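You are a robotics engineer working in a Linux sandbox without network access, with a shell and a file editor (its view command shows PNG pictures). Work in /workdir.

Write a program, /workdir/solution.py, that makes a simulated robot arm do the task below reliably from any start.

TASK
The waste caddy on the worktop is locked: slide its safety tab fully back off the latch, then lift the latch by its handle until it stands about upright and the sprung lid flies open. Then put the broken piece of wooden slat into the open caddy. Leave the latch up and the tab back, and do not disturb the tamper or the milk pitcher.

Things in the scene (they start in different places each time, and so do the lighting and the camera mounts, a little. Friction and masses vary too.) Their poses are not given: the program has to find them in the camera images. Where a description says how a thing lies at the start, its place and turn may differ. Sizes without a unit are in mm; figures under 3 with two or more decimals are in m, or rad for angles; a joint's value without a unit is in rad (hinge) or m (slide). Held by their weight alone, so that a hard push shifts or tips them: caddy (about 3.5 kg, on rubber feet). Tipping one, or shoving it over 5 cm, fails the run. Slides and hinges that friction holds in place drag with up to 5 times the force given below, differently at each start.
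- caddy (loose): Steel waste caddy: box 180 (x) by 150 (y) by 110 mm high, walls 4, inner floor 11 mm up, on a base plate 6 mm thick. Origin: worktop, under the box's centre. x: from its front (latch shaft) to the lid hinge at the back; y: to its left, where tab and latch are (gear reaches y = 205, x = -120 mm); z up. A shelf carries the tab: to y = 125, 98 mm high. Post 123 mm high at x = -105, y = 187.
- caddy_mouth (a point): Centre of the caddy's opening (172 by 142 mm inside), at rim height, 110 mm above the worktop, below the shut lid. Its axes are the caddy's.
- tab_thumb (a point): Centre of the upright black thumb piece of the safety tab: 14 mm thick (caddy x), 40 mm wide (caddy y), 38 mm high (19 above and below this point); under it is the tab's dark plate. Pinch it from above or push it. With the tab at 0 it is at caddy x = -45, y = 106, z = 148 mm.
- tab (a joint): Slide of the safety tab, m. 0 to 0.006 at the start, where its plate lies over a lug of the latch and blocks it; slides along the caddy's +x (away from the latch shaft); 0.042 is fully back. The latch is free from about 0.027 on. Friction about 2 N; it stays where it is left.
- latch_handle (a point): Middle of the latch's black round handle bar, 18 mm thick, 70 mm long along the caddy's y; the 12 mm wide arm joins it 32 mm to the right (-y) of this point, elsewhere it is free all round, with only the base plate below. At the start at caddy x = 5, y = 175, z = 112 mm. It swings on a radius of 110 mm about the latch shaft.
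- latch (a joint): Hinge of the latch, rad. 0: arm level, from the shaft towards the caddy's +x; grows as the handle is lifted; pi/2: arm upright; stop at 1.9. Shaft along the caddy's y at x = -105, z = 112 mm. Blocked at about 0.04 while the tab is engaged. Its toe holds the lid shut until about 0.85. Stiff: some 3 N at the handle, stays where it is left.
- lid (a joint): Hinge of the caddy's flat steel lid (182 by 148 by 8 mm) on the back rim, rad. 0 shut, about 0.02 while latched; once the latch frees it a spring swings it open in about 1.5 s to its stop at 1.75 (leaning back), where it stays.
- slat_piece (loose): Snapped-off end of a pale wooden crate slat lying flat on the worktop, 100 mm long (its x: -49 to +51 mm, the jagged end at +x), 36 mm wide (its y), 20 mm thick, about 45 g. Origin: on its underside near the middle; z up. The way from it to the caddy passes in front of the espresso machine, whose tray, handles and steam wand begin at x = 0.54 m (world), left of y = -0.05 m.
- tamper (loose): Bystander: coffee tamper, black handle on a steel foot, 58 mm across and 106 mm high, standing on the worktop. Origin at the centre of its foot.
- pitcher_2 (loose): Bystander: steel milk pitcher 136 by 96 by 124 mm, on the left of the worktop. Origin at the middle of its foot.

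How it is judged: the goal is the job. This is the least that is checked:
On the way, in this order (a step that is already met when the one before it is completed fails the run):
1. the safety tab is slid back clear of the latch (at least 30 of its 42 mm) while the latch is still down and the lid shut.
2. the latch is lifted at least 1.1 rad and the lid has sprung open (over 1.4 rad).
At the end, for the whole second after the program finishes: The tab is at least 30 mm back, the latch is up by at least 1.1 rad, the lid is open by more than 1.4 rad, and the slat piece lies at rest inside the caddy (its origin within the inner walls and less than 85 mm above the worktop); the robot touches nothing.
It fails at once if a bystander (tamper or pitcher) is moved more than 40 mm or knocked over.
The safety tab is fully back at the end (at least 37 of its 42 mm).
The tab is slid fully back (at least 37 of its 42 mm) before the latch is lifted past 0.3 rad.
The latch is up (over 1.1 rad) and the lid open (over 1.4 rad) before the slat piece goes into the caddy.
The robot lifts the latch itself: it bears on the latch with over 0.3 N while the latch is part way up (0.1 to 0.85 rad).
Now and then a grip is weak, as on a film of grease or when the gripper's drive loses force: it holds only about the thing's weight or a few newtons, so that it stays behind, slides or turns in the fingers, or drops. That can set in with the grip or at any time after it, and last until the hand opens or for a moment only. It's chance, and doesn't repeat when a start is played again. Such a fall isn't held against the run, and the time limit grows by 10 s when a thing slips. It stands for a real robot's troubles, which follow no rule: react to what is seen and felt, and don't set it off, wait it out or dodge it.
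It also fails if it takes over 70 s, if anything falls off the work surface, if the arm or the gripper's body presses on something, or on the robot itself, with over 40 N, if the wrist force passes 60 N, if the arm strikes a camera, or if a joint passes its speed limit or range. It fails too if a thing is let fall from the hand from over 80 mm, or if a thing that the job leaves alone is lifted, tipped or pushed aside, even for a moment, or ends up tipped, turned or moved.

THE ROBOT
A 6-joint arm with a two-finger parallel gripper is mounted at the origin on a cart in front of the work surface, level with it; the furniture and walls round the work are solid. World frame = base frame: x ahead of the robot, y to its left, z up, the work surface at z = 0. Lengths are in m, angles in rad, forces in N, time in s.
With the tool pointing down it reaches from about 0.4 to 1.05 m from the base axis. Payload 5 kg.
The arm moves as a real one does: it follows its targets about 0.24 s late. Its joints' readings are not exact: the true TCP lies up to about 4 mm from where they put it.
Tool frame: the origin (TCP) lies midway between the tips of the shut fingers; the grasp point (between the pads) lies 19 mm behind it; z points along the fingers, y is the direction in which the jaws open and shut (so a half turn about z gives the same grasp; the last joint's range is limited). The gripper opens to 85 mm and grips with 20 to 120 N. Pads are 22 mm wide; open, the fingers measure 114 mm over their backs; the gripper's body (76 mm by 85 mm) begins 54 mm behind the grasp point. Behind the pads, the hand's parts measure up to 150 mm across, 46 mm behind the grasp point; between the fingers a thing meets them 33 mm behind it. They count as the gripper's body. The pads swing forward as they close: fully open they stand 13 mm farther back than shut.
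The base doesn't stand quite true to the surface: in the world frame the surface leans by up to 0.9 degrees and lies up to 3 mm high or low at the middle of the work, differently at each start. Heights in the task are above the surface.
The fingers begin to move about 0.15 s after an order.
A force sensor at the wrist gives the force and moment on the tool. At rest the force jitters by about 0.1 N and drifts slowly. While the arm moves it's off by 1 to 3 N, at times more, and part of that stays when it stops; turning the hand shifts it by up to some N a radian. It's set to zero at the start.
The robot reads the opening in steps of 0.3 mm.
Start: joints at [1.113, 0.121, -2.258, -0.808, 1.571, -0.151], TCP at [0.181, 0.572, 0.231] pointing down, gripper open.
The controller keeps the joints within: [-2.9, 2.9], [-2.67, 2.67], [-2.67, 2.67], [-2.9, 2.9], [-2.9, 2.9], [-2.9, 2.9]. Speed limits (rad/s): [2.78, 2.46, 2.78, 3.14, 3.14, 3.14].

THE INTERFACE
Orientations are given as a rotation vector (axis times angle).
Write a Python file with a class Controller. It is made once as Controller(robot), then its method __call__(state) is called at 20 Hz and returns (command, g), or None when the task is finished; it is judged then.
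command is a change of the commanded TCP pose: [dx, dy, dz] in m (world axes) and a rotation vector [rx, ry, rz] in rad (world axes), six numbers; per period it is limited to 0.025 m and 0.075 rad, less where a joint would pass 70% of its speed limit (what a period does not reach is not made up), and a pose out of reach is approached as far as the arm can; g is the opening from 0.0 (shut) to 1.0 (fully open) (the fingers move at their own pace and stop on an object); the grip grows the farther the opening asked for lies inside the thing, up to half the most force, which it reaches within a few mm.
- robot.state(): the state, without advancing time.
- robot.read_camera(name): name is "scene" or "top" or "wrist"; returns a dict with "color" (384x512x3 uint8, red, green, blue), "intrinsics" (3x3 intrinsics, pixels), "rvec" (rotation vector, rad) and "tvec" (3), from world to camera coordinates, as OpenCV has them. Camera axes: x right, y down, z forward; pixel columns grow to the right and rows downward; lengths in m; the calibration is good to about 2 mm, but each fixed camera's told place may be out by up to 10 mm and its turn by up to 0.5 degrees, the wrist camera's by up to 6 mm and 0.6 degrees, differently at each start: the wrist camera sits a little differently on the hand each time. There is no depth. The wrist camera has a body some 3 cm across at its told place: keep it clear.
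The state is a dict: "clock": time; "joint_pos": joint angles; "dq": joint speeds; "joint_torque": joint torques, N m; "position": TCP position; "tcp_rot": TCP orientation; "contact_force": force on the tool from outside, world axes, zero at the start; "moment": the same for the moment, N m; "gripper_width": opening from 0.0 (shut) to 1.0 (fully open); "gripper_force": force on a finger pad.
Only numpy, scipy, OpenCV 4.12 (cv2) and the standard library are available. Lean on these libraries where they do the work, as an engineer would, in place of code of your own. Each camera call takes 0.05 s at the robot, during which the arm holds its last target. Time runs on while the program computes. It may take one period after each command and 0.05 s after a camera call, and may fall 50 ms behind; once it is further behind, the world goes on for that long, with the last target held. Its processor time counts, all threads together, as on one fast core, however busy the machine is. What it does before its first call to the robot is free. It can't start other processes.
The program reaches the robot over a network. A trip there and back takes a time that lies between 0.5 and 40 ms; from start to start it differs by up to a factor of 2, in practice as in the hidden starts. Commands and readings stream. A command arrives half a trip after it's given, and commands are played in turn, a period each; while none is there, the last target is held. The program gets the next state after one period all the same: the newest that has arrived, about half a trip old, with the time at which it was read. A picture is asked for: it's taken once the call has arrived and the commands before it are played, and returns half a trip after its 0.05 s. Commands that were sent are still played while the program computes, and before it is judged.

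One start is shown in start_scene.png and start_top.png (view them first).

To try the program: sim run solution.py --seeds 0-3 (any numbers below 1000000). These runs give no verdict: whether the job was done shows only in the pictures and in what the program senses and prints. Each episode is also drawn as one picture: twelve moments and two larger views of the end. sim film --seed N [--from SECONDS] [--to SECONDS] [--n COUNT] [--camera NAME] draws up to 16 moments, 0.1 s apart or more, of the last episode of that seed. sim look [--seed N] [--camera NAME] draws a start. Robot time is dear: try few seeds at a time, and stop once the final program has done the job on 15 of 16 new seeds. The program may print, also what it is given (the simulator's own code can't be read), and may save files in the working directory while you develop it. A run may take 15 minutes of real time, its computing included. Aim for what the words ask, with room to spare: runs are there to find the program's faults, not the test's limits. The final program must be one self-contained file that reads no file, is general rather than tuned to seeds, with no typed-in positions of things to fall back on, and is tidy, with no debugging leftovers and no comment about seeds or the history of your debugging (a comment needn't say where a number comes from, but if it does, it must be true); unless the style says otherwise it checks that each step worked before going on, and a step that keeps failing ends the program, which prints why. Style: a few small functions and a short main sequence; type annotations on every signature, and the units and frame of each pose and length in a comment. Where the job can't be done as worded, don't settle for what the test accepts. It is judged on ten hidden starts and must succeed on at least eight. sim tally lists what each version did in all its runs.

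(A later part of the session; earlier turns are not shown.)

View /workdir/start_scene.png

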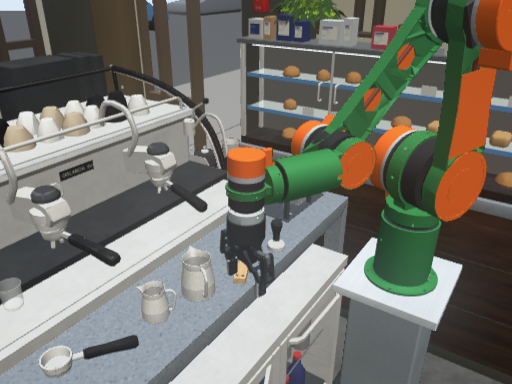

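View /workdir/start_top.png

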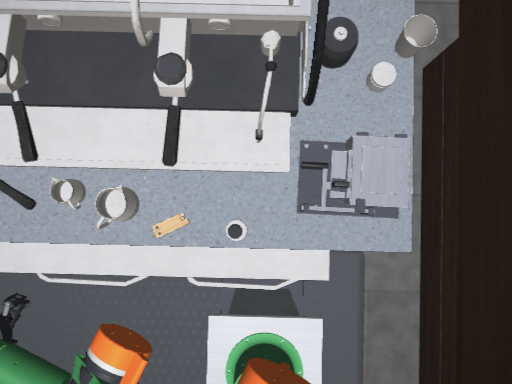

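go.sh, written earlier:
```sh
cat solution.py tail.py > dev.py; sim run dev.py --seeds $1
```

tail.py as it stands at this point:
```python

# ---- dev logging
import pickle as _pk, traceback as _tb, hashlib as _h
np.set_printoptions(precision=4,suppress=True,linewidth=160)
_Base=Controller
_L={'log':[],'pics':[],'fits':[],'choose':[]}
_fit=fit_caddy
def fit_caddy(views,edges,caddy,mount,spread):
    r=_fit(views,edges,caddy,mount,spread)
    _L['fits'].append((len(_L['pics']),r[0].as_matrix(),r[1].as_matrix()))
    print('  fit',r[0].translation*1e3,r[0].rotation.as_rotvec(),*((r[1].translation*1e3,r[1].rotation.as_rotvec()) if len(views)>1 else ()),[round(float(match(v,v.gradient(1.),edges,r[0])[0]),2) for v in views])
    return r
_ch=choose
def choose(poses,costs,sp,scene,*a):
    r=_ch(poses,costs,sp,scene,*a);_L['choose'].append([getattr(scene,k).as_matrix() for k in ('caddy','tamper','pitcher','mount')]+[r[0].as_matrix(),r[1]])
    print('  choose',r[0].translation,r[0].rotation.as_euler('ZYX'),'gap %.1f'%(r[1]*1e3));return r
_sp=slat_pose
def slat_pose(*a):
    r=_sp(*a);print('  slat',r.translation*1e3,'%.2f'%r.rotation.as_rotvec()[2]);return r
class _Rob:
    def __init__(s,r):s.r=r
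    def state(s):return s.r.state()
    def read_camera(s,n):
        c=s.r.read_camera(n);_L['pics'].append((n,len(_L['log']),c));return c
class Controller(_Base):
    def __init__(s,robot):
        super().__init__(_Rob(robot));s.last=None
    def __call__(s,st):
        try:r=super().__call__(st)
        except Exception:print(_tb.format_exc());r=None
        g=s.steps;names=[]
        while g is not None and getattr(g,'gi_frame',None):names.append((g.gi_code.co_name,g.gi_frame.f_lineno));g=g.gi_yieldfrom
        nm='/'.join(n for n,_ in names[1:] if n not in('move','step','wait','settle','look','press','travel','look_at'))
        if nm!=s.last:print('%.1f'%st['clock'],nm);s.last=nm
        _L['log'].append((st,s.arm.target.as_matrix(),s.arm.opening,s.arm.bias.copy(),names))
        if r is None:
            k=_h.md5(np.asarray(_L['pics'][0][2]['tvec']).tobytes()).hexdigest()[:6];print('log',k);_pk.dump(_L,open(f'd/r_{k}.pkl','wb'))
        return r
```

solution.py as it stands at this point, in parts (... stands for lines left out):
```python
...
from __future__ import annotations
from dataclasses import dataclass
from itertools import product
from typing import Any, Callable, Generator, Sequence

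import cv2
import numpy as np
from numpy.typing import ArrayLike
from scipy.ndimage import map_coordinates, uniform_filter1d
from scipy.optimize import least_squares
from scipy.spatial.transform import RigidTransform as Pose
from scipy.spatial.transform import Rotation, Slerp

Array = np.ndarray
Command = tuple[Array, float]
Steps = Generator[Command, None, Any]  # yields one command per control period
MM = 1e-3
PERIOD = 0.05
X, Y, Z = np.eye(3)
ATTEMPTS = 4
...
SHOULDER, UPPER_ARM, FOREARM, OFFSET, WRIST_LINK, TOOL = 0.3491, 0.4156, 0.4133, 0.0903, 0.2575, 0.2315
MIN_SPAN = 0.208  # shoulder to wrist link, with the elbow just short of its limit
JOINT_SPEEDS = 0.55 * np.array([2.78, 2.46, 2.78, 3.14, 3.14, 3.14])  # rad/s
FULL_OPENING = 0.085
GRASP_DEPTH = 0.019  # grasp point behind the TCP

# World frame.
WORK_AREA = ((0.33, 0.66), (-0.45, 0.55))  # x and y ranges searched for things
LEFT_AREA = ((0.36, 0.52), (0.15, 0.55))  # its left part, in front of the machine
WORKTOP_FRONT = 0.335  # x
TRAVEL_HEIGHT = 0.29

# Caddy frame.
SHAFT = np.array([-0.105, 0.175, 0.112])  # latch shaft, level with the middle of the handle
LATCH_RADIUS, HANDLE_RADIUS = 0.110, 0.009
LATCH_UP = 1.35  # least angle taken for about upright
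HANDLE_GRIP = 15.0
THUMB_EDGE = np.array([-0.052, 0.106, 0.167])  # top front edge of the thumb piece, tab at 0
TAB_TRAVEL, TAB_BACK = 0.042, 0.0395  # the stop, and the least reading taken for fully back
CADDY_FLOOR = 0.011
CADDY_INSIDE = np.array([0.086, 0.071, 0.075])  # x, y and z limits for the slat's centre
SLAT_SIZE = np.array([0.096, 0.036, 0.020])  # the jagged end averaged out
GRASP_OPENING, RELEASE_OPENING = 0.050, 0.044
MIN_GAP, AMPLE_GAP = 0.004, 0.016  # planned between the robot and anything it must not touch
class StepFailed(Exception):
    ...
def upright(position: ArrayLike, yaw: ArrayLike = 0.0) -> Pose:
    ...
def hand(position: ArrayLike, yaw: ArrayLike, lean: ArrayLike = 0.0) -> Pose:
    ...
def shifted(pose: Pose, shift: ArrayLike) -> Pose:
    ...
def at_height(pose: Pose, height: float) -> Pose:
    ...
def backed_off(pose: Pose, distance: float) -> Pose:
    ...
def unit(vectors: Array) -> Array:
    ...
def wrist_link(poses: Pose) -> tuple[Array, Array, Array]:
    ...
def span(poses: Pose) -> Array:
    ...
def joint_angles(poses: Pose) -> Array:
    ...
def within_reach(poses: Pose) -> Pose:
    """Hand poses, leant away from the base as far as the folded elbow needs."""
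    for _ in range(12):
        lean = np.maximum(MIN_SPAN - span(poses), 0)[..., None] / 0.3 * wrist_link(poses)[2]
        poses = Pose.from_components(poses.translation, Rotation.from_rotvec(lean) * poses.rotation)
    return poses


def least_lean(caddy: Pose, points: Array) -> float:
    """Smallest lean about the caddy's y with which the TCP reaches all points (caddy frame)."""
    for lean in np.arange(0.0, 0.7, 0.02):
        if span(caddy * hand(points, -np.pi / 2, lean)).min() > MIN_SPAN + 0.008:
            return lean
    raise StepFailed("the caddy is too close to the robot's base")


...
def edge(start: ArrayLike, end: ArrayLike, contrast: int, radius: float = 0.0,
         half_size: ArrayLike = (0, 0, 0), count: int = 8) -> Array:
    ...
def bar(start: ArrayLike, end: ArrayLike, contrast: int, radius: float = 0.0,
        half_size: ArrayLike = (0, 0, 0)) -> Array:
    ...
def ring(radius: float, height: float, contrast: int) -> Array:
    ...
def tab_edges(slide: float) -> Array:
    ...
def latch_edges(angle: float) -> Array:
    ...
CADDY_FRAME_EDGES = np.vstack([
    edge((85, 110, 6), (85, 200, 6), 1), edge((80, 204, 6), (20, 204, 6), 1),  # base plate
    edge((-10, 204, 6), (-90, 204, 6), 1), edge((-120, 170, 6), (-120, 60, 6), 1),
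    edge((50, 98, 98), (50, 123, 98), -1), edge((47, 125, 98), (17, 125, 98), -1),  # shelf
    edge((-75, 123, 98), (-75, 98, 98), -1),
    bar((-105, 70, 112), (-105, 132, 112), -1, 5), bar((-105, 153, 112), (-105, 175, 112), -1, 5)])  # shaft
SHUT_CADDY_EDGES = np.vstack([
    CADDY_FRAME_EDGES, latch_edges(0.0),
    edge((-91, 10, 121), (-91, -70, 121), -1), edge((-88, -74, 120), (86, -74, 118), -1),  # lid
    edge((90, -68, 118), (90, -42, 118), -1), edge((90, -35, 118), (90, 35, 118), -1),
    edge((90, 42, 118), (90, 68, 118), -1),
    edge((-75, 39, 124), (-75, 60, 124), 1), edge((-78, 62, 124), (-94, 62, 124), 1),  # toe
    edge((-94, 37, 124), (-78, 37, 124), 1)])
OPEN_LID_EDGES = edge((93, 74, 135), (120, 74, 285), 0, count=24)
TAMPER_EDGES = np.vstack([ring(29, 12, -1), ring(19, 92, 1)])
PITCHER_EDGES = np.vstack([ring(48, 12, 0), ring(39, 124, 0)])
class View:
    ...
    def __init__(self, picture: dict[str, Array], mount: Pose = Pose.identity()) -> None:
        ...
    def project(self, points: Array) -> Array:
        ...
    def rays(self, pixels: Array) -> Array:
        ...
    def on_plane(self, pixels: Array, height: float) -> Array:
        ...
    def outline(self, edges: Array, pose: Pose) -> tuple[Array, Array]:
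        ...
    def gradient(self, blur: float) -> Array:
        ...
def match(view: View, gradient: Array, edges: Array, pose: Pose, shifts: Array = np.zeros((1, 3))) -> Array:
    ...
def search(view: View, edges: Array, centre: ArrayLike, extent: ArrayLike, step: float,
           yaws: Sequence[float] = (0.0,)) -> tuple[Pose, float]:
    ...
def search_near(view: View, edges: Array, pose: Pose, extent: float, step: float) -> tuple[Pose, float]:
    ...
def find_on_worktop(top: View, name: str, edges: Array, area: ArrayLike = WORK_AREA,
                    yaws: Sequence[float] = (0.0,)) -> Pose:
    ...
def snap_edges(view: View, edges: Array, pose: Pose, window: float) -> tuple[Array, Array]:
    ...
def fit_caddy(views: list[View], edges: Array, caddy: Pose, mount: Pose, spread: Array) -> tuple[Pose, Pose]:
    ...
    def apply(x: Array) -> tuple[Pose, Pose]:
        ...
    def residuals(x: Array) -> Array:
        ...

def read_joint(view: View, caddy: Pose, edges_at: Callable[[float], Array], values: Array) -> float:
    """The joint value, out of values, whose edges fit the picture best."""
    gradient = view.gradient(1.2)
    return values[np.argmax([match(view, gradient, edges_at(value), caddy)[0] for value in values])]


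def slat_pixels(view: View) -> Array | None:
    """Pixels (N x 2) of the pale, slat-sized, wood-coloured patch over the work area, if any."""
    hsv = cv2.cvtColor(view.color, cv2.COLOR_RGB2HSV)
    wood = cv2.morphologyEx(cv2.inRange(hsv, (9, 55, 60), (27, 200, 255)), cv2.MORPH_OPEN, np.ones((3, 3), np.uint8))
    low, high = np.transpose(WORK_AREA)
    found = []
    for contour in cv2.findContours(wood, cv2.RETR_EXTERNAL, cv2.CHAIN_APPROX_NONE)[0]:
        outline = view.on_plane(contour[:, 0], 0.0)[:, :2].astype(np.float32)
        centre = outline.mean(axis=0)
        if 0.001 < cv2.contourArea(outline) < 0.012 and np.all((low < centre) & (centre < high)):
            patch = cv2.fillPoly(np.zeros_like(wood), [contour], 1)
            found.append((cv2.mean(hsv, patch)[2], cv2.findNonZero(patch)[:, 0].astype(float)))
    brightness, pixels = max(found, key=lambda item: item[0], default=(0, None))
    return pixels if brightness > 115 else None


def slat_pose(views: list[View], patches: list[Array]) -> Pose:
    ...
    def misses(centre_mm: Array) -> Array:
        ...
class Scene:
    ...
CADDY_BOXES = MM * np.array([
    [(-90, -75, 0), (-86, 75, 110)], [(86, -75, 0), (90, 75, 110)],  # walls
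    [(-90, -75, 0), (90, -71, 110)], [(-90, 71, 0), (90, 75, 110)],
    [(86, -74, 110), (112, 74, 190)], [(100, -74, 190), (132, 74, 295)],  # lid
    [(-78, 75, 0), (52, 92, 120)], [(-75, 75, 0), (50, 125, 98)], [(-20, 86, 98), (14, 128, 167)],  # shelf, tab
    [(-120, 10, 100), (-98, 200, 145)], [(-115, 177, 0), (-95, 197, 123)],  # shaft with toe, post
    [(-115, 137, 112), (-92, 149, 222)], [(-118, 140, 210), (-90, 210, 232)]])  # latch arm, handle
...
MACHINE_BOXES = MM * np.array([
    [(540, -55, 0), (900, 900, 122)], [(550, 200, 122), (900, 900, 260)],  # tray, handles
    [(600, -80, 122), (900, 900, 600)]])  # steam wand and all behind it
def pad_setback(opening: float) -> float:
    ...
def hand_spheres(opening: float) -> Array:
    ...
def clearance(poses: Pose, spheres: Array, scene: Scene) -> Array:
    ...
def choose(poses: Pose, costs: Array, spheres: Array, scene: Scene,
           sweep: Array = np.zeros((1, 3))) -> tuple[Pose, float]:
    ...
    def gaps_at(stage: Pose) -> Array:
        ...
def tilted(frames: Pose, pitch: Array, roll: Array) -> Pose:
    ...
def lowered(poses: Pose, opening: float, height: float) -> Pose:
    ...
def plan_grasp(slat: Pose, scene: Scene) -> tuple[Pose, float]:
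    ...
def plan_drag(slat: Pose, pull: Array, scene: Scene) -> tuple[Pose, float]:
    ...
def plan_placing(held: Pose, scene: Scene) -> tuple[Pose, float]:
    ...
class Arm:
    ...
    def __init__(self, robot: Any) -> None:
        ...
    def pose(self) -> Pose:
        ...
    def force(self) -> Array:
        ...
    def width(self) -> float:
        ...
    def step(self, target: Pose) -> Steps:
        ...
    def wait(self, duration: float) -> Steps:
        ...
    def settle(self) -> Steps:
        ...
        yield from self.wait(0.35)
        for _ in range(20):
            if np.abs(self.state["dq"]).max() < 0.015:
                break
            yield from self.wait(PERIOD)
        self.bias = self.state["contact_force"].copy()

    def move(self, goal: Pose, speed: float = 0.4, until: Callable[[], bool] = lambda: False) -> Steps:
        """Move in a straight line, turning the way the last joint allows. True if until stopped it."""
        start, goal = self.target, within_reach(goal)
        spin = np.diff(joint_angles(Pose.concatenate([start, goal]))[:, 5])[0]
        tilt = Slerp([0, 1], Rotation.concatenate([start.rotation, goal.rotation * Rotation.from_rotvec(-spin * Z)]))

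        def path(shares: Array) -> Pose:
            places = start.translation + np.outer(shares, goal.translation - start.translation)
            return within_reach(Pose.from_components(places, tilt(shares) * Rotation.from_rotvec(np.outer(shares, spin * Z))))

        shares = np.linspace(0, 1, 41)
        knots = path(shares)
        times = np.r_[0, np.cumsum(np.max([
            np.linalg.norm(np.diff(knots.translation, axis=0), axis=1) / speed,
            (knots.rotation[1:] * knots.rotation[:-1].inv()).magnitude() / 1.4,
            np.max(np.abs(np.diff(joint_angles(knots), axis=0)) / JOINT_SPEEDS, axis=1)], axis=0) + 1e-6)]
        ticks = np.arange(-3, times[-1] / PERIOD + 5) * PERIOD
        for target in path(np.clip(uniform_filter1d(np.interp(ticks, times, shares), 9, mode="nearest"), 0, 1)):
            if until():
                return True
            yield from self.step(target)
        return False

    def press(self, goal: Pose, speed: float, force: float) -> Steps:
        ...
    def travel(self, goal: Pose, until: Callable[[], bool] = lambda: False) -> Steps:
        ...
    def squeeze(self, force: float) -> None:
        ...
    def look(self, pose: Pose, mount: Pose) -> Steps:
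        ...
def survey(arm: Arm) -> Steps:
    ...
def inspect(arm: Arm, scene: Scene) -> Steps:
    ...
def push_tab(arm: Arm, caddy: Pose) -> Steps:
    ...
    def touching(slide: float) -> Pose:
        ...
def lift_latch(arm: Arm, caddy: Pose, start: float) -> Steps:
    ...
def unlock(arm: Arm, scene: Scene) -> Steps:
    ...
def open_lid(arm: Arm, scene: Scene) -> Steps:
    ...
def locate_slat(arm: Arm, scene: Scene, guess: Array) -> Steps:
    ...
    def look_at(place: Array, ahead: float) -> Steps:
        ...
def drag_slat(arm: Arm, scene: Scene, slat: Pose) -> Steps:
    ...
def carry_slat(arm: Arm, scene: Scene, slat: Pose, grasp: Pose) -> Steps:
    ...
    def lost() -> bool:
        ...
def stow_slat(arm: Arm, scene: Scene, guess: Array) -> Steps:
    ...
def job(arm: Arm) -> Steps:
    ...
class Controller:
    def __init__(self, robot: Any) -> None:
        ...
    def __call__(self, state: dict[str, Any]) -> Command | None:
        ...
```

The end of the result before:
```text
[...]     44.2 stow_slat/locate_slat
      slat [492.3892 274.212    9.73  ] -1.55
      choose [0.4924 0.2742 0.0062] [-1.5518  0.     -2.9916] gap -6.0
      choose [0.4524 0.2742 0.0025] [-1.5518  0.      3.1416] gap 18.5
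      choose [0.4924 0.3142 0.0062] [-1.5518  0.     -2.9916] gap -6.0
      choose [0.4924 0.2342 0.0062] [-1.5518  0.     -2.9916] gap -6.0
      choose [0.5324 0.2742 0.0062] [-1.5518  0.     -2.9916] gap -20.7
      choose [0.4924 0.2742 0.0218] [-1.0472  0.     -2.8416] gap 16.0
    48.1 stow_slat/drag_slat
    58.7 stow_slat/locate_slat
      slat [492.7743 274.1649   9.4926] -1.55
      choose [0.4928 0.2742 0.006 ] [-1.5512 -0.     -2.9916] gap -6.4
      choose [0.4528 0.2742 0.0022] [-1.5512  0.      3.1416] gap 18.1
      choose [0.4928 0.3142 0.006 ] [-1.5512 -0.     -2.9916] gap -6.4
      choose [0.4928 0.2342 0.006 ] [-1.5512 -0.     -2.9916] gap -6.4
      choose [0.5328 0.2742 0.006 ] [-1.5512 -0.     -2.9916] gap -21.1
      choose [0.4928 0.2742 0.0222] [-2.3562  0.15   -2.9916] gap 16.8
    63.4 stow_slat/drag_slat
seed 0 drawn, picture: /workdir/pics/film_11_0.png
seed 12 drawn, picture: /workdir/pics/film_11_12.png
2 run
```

```bash
cd /workdir; sim film --seed 0 --from 41 --to 48.9 --n 12 --camera wrist; sim film --seed 0 --from 45 --to 48.9 --n 4 --camera scene; ls -t pics | head -3
```

View /workdir/pics/film_11_0.png

```text
picture: /workdir/pics/part_1_0.png
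picture: /workdir/pics/part_2_0.png
part_2_0.png
part_1_0.png
film_11_12.png
```

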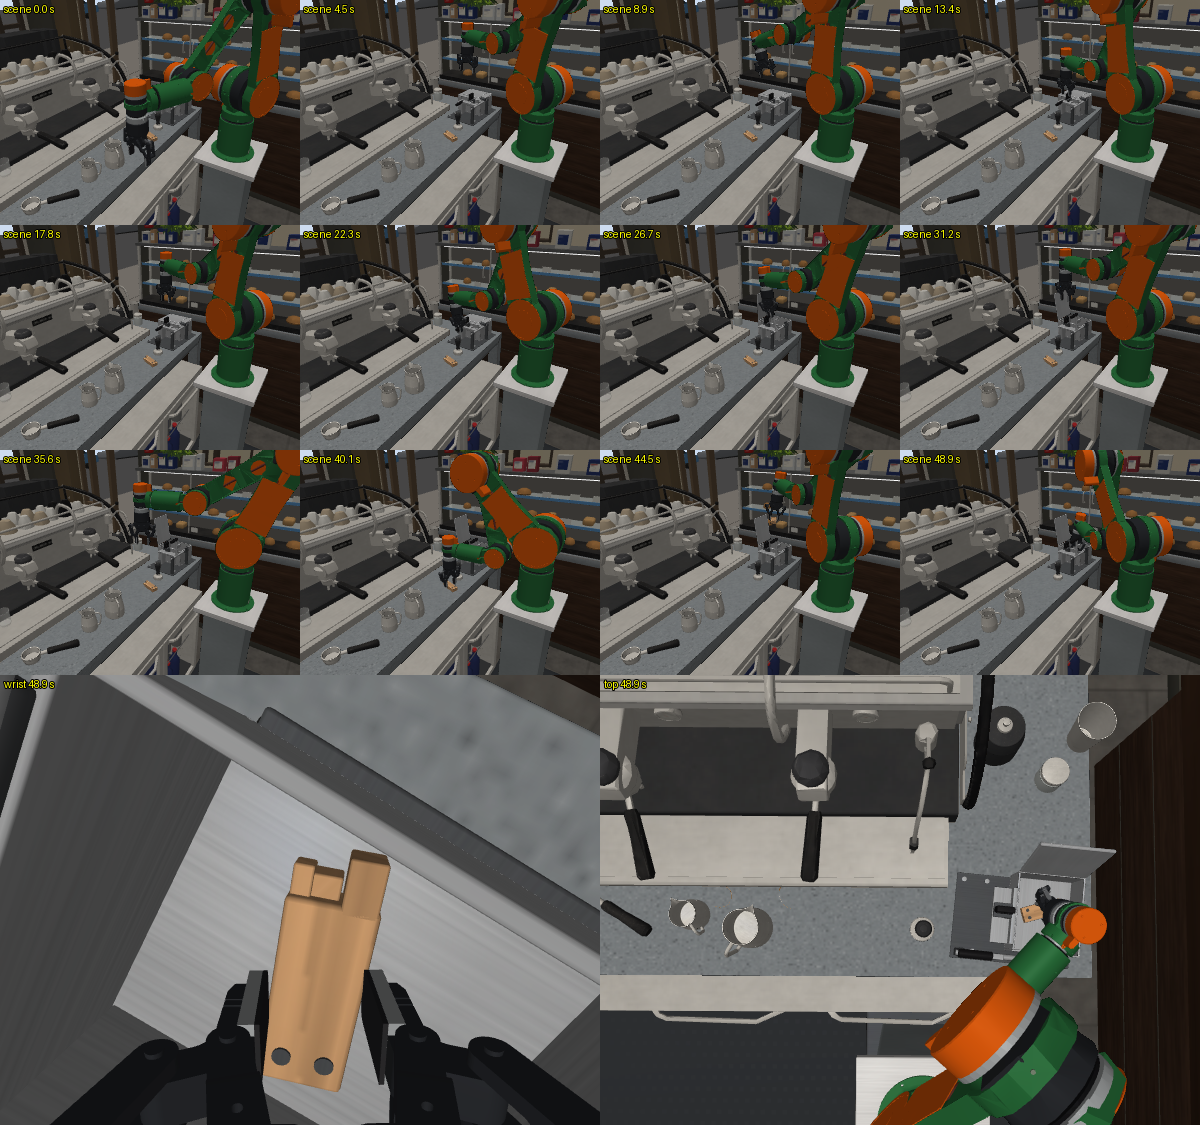

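View /workdir/pics/part_1_0.png

View /workdir/pics/part_2_0.png

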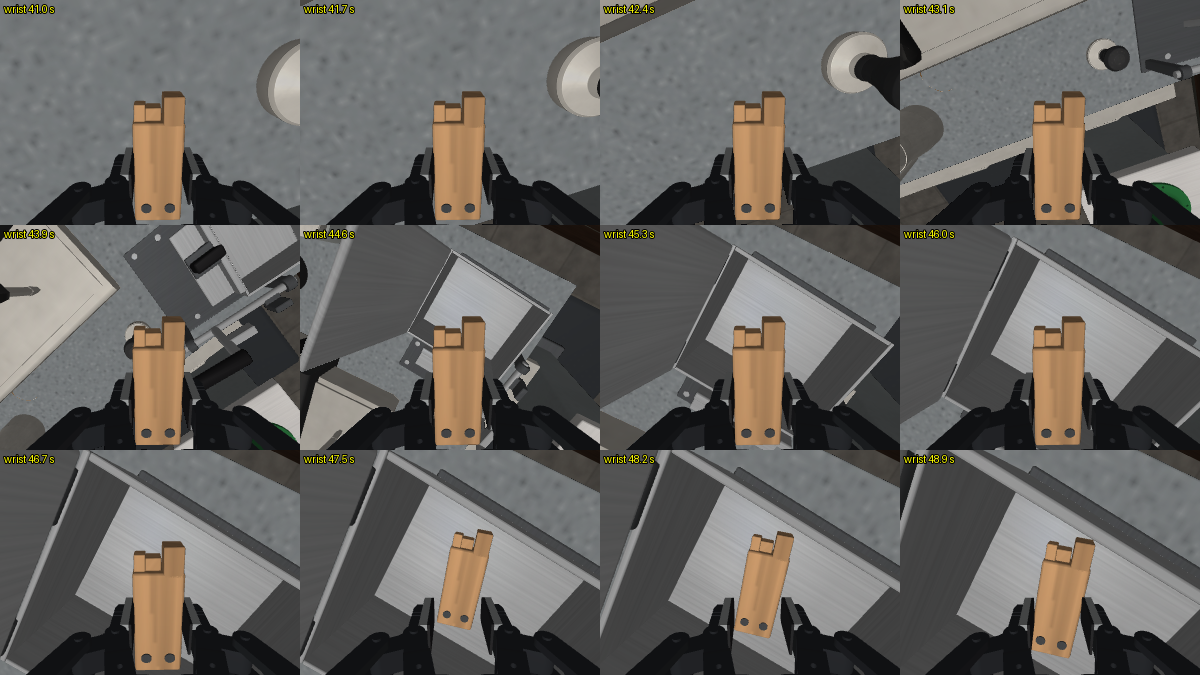

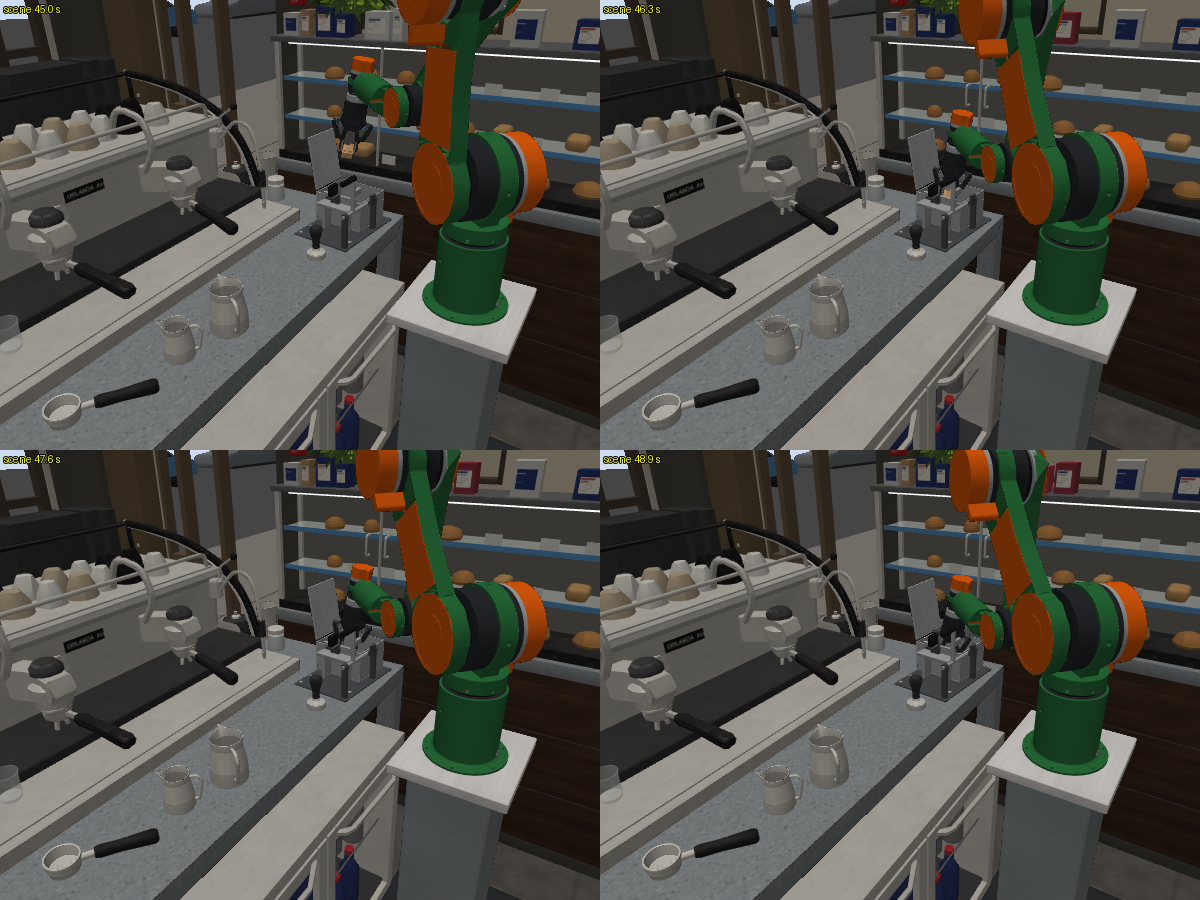

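```bash
cd /workdir; python3 - <<'E'
s=open('solution.py').read()
s=s.replace("from scipy.ndimage","from scipy.interpolate import interp1d\nfrom scipy.ndimage")
s=s.replace("\nMM = 1e-3","Leg = tuple[Pose, float]  # a hand pose to go to in a straight line, and the speed (m/s)\n\nMM = 1e-3",1)
s=s.replace("TRAVEL_HEIGHT = 0.29\n","TRAVEL_HEIGHT = 0.28\nFAST, SLOW, CREEP = 0.4, 0.12, 0.004  # m/s: in free space, near things, into contact\n")
s=s.replace('''def least_lean(''','''def line(start: Pose, goal: Pose) -> Pose:
    """Reachable hand poses along a straight line, turning the way that the last joint allows."""
    goal, shares = within_reach(goal), np.linspace(0, 1, 31)
    spin = np.diff(joint_angles(Pose.concatenate([start, goal]))[:, 5]) * Z
    tilt = Slerp([0, 1], Rotation.concatenate([start.rotation, goal.rotation * Rotation.from_rotvec(-spin)]))
    return within_reach(Pose.from_components(np.linspace(start.translation, goal.translation, len(shares)),
                                             tilt(shares) * Rotation.from_rotvec(np.outer(shares, spin))))


def trajectory(start: Pose, legs: Sequence[Leg]) -> Pose:
    """One hand pose per period along the legs, smoothed and within the joints' speeds."""
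    knots, durations = [start.as_matrix()[None]], [0.0]
    for goal, speed in legs:
        poses = line(Pose.from_matrix(knots[-1][-1]), goal)
        knots.append(poses[1:].as_matrix())
        durations.extend(1e-6 + np.max([
            np.linalg.norm(np.diff(poses.translation, axis=0), axis=1) / speed,
            (poses.rotation[1:] * poses.rotation[:-1].inv()).magnitude() / 1.4,
            np.max(np.abs(np.diff(joint_angles(poses), axis=0)) / JOINT_SPEEDS, axis=1)], axis=0))
    times = np.cumsum(durations)
    ticks = np.clip(np.arange(-3, times[-1] / PERIOD + 5) * PERIOD, 0, times[-1])
    smooth = uniform_filter1d(interp1d(times, np.concatenate(knots), axis=0)(ticks), 9, axis=0, mode="nearest")
    return within_reach(Pose.from_components(smooth[:, :3, 3], Rotation.from_matrix(smooth[:, :3, :3])))


def least_lean(''')
a=s.index('    def move(self');b=s.index('class Controller')
s=s[:a]+'''    def move(self, *legs: Leg, until: Callable[[], bool] = lambda: False) -> Steps:
        """Move along the legs without stopping in between. True if until stopped it."""
        for target in trajectory(self.target, legs):
            if until():
                return True
            yield from self.step(target)
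        return False

    def over_to(self, goal: Pose) -> list[Leg]:
        """Legs up to travelling height, across, and down to goal."""
        return [(at_height(self.target, TRAVEL_HEIGHT), FAST), (at_height(goal, TRAVEL_HEIGHT), FAST), (goal, FAST)]

    def press(self, goal: Pose, speed: float, force: float) -> Steps:
        """Move towards goal until the force against the hand grows by force; then ease off. True if it did."""
        ahead = unit(goal.translation - self.target.translation)
        limit = force - self.force @ ahead
        touched = yield from self.move((goal, speed), until=lambda: -self.force @ ahead > limit)
        if touched:
            yield from self.step(shifted(self.target, 1.3 * (self.pose.translation - self.target.translation)))
        return touched

    def squeeze(self, force: float) -> None:
        """Adjust the opening, for one period, towards a force on the pads."""
        felt = self.state["gripper_force"]
        self.opening += MM * (0.007 * (felt - force) if felt > 1 else -0.3)
        self.opening = max(self.opening, self.width - 1.8 * MM, 0.0)

    def look(self, mount: Pose, *legs: Leg) -> Steps:
        """The wrist camera's View at the end of the legs."""
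        yield from self.move(*legs)
        yield from self.settle()
        return View(self.robot.read_camera("wrist"), mount)


# ---------------------------------------------------------------- the job

def survey(arm: Arm) -> Steps:
    """Find the things from above, then measure caddy and camera mount from three sides.

    Returns the Scene and the slat's rough world position.
    """
    top = View(arm.robot.read_camera("top"))
    caddy = find_on_worktop(top, "caddy", SHUT_CADDY_EDGES, yaws=np.radians(np.arange(-32, 33, 4)))
    tamper = find_on_worktop(top, "tamper", TAMPER_EDGES)
    pitcher = find_on_worktop(top, "pitcher", PITCHER_EDGES, LEFT_AREA)
    patch = slat_pixels(top)
    if patch is None:
        raise StepFailed("the top camera does not show the slat")

    views = []
    for pose in (hand((-0.04, 0.09, 0.29), 0.5), hand((-0.01, 0.08, 0.29), -np.pi / 2),
                 hand((0.0, 0.08, 0.24), -np.pi / 2, 0.35)):  # caddy frame
        views.append((yield from arm.look(Pose.identity(), (caddy * pose, FAST))))
    spread = np.array([0.02, 0.02, 0.005, 0.008, 0.008, 0.05, *[0.004] * 3, *[0.006] * 3])
    fitted, mount = fit_caddy(views, SHUT_CADDY_EDGES, caddy, Pose.identity(), spread)
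    error = (fitted.translation - caddy.translation) * (1, 1, 0)  # of the top camera
    scene = Scene(fitted, shifted(tamper, error), shifted(pitcher, error), mount)
    return scene, top.on_plane(patch, 0.016).mean(axis=0) + error


def inspect(arm: Arm, scene: Scene) -> Steps:
    """Look at the caddy and update its pose. Returns the tab's slide, the latch's angle, and if the lid is open."""
    view = yield from arm.look(scene.mount, (backed_off(arm.target, 0.06), FAST),
                               (scene.caddy * hand((-0.02, 0.14, 0.30), -np.pi / 2), FAST))
    spread = np.array([0.02, 0.02, 0.0005, 0.001, 0.001, 0.05, *[1e-6] * 6])
    scene.caddy, _ = fit_caddy([view], CADDY_FRAME_EDGES, scene.caddy, scene.mount, spread)
    tab = read_joint(view, scene.caddy, tab_edges, MM * np.arange(0, 45, 0.5))
    latch = read_joint(view, scene.caddy, latch_edges, np.arange(0, 1.9, 0.015))
    lid = match(view, view.gradient(1.5), OPEN_LID_EDGES, scene.caddy, np.outer(np.arange(-4, 5), MM * Y)).max()
    print(f"tab at {tab / MM:.1f} mm, latch at {latch:.2f} rad, lid match {lid:.2f}")
    return tab, latch, lid > 0.2


def push_tab(arm: Arm, caddy: Pose) -> Steps:
    """Straddle the thumb piece and push it to its stop with the inside of the near pad."""
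    lean = least_lean(caddy, THUMB_EDGE + np.array([(0.005, 0, -0.025), (0.005, 0, 0.05)]))
    arm.opening = 0.045
    pad = Pose.from_translation((0, arm.opening / 2, -0.020))  # the pushing spot, tool frame

    def touching(slide: float) -> Pose:
        return caddy * hand(THUMB_EDGE + slide * X, -np.pi / 2, lean) * pad.inv()

    yield from arm.move((backed_off(touching(-0.008), 0.055), FAST), (touching(-0.008), SLOW))
    yield from arm.settle()
    if not (yield from arm.press(touching(TAB_TRAVEL - 0.0025), 0.04, 16)):
        yield from arm.press(touching(TAB_TRAVEL + 0.005), CREEP / 2, 2.5)
    yield from arm.move((shifted(arm.target, caddy.rotation.apply(-0.008 * X)), SLOW))


def lift_latch(arm: Arm, caddy: Pose, start: float) -> Steps:
    """Pinch the handle lightly, so that it can roll on the pads, and swing it from angle start to upright."""
    ticks = np.arange(-3, (np.pi / 2 - start) / 0.024 + 6)
    angles = uniform_filter1d(np.clip(start + 0.024 * ticks, start, np.pi / 2), 9, mode="nearest")
    outwards = np.outer(np.cos(angles), X) + np.outer(np.sin(angles), Z)  # caddy frame
    handle = SHAFT + LATCH_RADIUS * outwards
    depths = 0.026 - HANDLE_RADIUS * (angles - start)  # of the bar behind the TCP, as it rolls towards the tips
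    lean = least_lean(caddy, handle - (0.006, 0, GRASP_DEPTH))
    arc = caddy * hand(handle, -np.pi / 2, lean) * Pose.from_translation(np.outer(depths, Z))
    jaws = arc[0].rotation.apply(Y)

    arm.opening = 0.045
    yield from arm.move((backed_off(arc[0], 0.08), FAST), (arc[0], SLOW))
    arm.opening = 0.023
    yield from arm.settle()
    give = np.zeros(3)  # world shift by which the hand has yielded to the handle
    for _ in range(50):
        if arm.state["gripper_force"] > 0.8 * HANDLE_GRIP:
            break
        arm.squeeze(HANDLE_GRIP)
        give += 0.02 * MM * (arm.force @ jaws) * jaws
        yield from arm.step(shifted(arc[0], give))
    for pose, outward in zip(arc, caddy.rotation.apply(outwards)):
        if arm.state["gripper_force"] < 0.5 or np.linalg.norm(arm.force) > 26:
            print("the handle slipped or the latch jammed")
            break
        arm.squeeze(HANDLE_GRIP)
        give += 0.012 * MM * (arm.force @ outward) * outward
        yield from arm.step(shifted(pose, give))
    yield from arm.wait(0.1)
    arm.opening = 0.045
    yield from arm.wait(0.25)


def unlock(arm: Arm, scene: Scene) -> Steps:
    """Slide the tab fully back."""
    for _ in range(ATTEMPTS):
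        yield from push_tab(arm, scene.caddy)
        tab, _, _ = yield from inspect(arm, scene)
        if tab > TAB_BACK:
            return
    raise StepFailed("the tab does not go fully back")


def open_lid(arm: Arm, scene: Scene) -> Steps:
    """Bring the latch upright, and see that the lid has sprung open."""
    latch = 0.0
    for _ in range(ATTEMPTS):
        if latch < LATCH_UP:
            yield from lift_latch(arm, scene.caddy, latch)
        tab, latch, lid_open = yield from inspect(arm, scene)
        if tab < TAB_BACK:
            yield from unlock(arm, scene)
        if latch > LATCH_UP and lid_open:
            return
    raise StepFailed("the lid does not open" if latch > LATCH_UP else "the latch does not come upright")


def locate_slat(arm: Arm, scene: Scene, guess: Array) -> Steps:
    """The slat's pose from two wrist views; it is sought near guess (world), then all along the worktop."""
    def look_at(place: Array, ahead: float) -> Steps:
        farthest = scene.caddy.translation[0] if place[1] < -0.1 else 0.46  # short of the open lid or the machine
        pose = hand((np.clip(place[0], 0.44, farthest), place[1] + ahead, TRAVEL_HEIGHT), -np.pi / 2)
        view = yield from arm.look(scene.mount, *arm.over_to(pose))
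        return view, slat_pixels(view)

    for place in (guess, scene.caddy.translation, scene.caddy.apply(0.25 * Y), scene.pitcher.translation - 0.15 * Y):
        view, patch = yield from look_at(place, -0.02)
        if patch is None:
            continue
        seen = view.on_plane(patch, SLAT_SIZE[2]).mean(axis=0)
        if abs(seen[1] - place[1]) > 0.035:
            view, patch = yield from look_at(seen, -0.02)
        other_view, other_patch = yield from look_at(seen, 0.08)
        if patch is not None and other_patch is not None:
            return slat_pose([view, other_view], [patch, other_patch])
    raise StepFailed("the slat is nowhere to be seen")


def drag_slat(arm: Arm, scene: Scene, slat: Pose) -> Steps:
    """Press the shut fingertips on the slat and draw it to where there is room to grip it."""
    pulls = [0.05 * way for way in (-X, Y, -Y) if (slat.translation + 0.05 * way)[0] > WORKTOP_FRONT + 0.06]
    pull = max(pulls, key=lambda pull: plan_grasp(shifted(slat, 0.8 * pull), scene)[1])
    pose, gap = plan_drag(slat, pull, scene)
    if gap < MIN_GAP:
        raise StepFailed("the slat lies where the hand cannot get at it")
    arm.opening = 0.0
    yield from arm.move(*arm.over_to(shifted(pose, 0.08 * Z)), (shifted(pose, 0.004 * Z), SLOW))
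    yield from arm.settle()
    if (yield from arm.press(shifted(pose, -0.008 * Z), CREEP, 1.5)):
        for share in np.diff(np.sin(np.linspace(0, np.pi / 2, 50)) ** 2):
            lift = np.clip(0.006 * (arm.force[2] - 8), -0.05, 0.5) * MM
            yield from arm.step(shifted(arm.target, share * pull + lift * Z))
    yield from arm.move((shifted(arm.target, 0.03 * Z), SLOW))
    arm.opening = GRASP_OPENING


def seen_in_hand(arm: Arm) -> Array:
    """Centre (pixels) of the wood in the wrist camera's picture."""
    wood = cv2.moments(wood_mask(arm.robot.read_camera("wrist")["color"]))
    return np.array([wood["m10"], wood["m01"]]) / max(wood["m00"], 1.0)


def carry_slat(arm: Arm, scene: Scene, slat: Pose, grasp: Pose) -> Steps:
    """Pick the slat up and lay it on the caddy's floor; break off if it slips from the fingers."""
    def lost() -> bool:
        return arm.width < 0.017

    place, gap = plan_placing(within_reach(grasp).inv() * slat, scene)
    if gap < MIN_GAP:
        raise StepFailed("the hand does not fit into the caddy with the slat")
    arm.opening = GRASP_OPENING
    yield from arm.move(*arm.over_to(shifted(grasp, 0.10 * Z)), (shifted(grasp, 0.022 * Z), SLOW))
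    yield from arm.settle()
    if (yield from arm.press(grasp, 0.03, 4)):
        print("the fingers met something on the way down")
        return
    yield from arm.wait(0.1)
    arm.opening = 0.0
    yield from arm.wait(0.45)
    gripped = seen_in_hand(arm)
    yield from arm.move((shifted(grasp, 0.03 * Z), SLOW), *arm.over_to(shifted(place, 0.15 * Z)),
                        (shifted(place, 0.055 * Z), SLOW), until=lost)
    for height in (0.018, 0.003):  # above the placing pose; only while the slat sits as it was gripped
        if not lost() and np.linalg.norm(seen_in_hand(arm) - gripped) < 3:
            yield from arm.move((shifted(place, height * Z), SLOW), until=lost)
    if lost():
        print("the slat slipped from the fingers")
        yield from arm.step(shifted(arm.target, 0.01 * Z))
    else:
        yield from arm.settle()
        yield from arm.press(shifted(place, -0.005 * Z), CREEP, 2)
    arm.opening = RELEASE_OPENING
    yield from arm.wait(0.35)
    yield from arm.move((shifted(arm.target, 0.03 * Z), SLOW))


def stow_slat(arm: Arm, scene: Scene, guess: Array) -> Steps:
    """Get the slat into the caddy, looking for it anew after each try. guess is its rough world position."""
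    slat = yield from locate_slat(arm, scene, guess)
    error = (slat.translation - guess) * (1, 1, 0)  # what is left of the top camera's error near the slat
    scene.tamper, scene.pitcher = shifted(scene.tamper, error), shifted(scene.pitcher, error)
    for _ in range(ATTEMPTS + 1):
        grasp, gap = plan_grasp(slat, scene)
        if gap < MIN_GAP:
            yield from drag_slat(arm, scene, slat)
        else:
            yield from carry_slat(arm, scene, slat, grasp)
        slat = yield from locate_slat(arm, scene, arm.pose.translation)
        if np.all(np.abs(scene.caddy.inv().apply(slat.translation)) < CADDY_INSIDE):
            return
    raise StepFailed("the slat keeps slipping or cannot be gripped")


def job(arm: Arm) -> Steps:
    scene, slat = yield from survey(arm)
    yield from unlock(arm, scene)
    yield from open_lid(arm, scene)
    yield from stow_slat(arm, scene, slat)
    print("done: tab back, latch up, lid open, slat in the caddy")


'''+s[b:]
s=s.replace('''def slat_pixels(''','''def wood_mask(color: Array) -> Array:
    """Mask of the wood-coloured pixels in an RGB picture."""
    wood = cv2.inRange(cv2.cvtColor(color, cv2.COLOR_RGB2HSV), (9, 55, 60), (27, 200, 255))
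    return cv2.morphologyEx(wood, cv2.MORPH_OPEN, np.ones((3, 3), np.uint8))


def slat_pixels(''')
a=s.index('    hsv = cv2.cvtColor(view.color');b=s.index('    low, high = np.transpose(WORK_AREA)\n    found')
s=s[:a]+'    wood = wood_mask(view.color)\n'+s[b:]
s=s.replace("cv2.mean(hsv, patch)[2]","cv2.mean(view.color, patch)[0]")
open('solution.py','w').write(s)
t=open('tail.py').read()
t=t.replace("if r is None:\n","if r is None or st['clock']>getattr(s,'due',68.5):\n            s.due=getattr(s,'due',68.5)+10\n")
t=t.replace("class _Rob:","_sh=seen_in_hand\ndef seen_in_hand(a):\n    r=_sh(a);print('  inhand',r);return r\nclass _Rob:")
open('tail.py','w').write(t)
E
sh go.sh 0,12
```

```text
seed 0: ran (44.09 s, 2.01 s of it while the program computed)
  peaks (forces smoothed over 0.04 s; joint_speed as a share of its limit): {'wrist_N': 20.13, 'joint_speed': 0.54}
  printed:
    0.0 survey
      fit [ 486.2687 -278.2353   -1.1035] [ 0.001   0.0021 -0.105 ] [-2.3995 -5.6553  0.5364] [0.0002 0.0049 0.0035] [0.74, 0.66, 0.57]
    7.7 unlock/push_tab
    14.2 unlock/inspect
      fit [ 486.7607 -279.2892   -0.8432] [ 0.0009  0.0017 -0.1004] [0.62]
    tab at 42.0 mm, latch at 0.06 rad, lid match 0.03
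    15.6 open_lid/lift_latch
    22.9 open_lid/inspect
      fit [ 486.7001 -279.1533   -0.7401] [ 0.0008  0.0014 -0.0972] [0.66]
    tab at 42.0 mm, latch at 1.56 rad, lid match 0.52
    24.2 stow_slat/locate_slat
      slat [436.4788 116.8629  14.621 ] -0.38
      choose [0.4365 0.1169 0.0073] [-0.3823  0.      3.1416] gap 18.8
      choose [ 0.4977 -0.2797  0.0157] [-1.1444  0.0014 -2.9925] gap 16.9
    27.2 stow_slat/carry_slat
      inhand [273.8226 266.382 ]
      inhand [273.7209 267.1338]
      inhand [273.6955 266.8569]
    39.7 stow_slat/locate_slat
      slat [ 496.9748 -279.5342   21.6653] -1.15
    done: tab back, latch up, lid open, slat in the caddy
    42.7 
    log ee960a
seed 12: ran (68.88 s, 4.34 s of it while the program computed)
  peaks (forces smoothed over 0.04 s; joint_speed as a share of its limit): {'wrist_N': 15.92, 'joint_speed': 0.56}
  printed:
    0.0 survey
      fit [ 514.7064 -284.8974    2.9607] [-0.0156 -0.0049 -0.0581] [-0.5768 -1.6989  4.2595] [-0.0015  0.0047  0.0001] [0.78, 0.72, 0.55]
    7.8 unlock/push_tab
    14.1 unlock/inspect
      fit [ 514.7509 -285.6923    3.3366] [-0.0158 -0.0053 -0.0558] [0.77]
    tab at 42.5 mm, latch at 0.04 rad, lid match 0.03
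    15.5 open_lid/lift_latch
    22.8 open_lid/inspect
      fit [ 514.4332 -285.2591    3.5793] [-0.016  -0.0057 -0.0533] [0.78]
    tab at 42.5 mm, latch at 1.56 rad, lid match 0.64
    24.1 stow_slat/locate_slat
      slat [519.9485 271.2338   9.1034] 1.44
      choose [0.5199 0.2712 0.0056] [-1.7009  0.     -2.9916] gap -13.0
      choose [0.4799 0.2712 0.0101] [-1.7009  0.45   -2.9916] gap 12.3
      choose [0.5199 0.3112 0.0056] [-1.7009  0.     -2.9916] gap -13.0
      choose [0.5199 0.2312 0.0056] [-1.7009  0.     -2.9916] gap -13.0
      choose [0.5199 0.2712 0.0253] [-1.309  -0.3    -2.6916] gap 11.4
    27.4 stow_slat/drag_slat
    36.4 stow_slat/locate_slat
      slat [502.1395 272.1685   7.7551] 1.53
      choose [0.5021 0.2722 0.0005] [-1.6153  0.     -3.1416] gap -13.0
      choose [0.4621 0.2722 0.0042] [-1.6153  0.     -2.9916] gap 24.1
      choose [0.5021 0.3122 0.0005] [-1.6153  0.     -3.1416] gap -13.0
      choose [0.5021 0.2322 0.0005] [-1.6153  0.     -3.1416] gap -13.0
      choose [0.5021 0.2722 0.022 ] [-0.7854 -0.3    -2.9916] gap 16.1
    39.8 stow_slat/drag_slat
    48.4 stow_slat/locate_slat
      slat [466.5332 271.829    8.6168] -1.57
      choose [0.4665 0.2718 0.0051] [-1.5655  0.     -2.9916] gap 19.9
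      choose [ 0.5243 -0.2855  0.0211] [-1.1005 -0.0168 -2.9942] gap 15.5
    51.9 stow_slat/carry_slat
      inhand [266.552  255.8042]
      inhand [266.5059 256.7105]
      inhand [266.4658 256.1917]
    64.5 stow_slat/locate_slat
      slat [ 523.6736 -286.1285   24.5394] -1.11
    done: tab back, latch up, lid open, slat in the caddy
    67.5 
    log af9760
seed 0 drawn, picture: /workdir/pics/film_13_0.png
seed 12 drawn, picture: /workdir/pics/film_13_12.png
2 run
```

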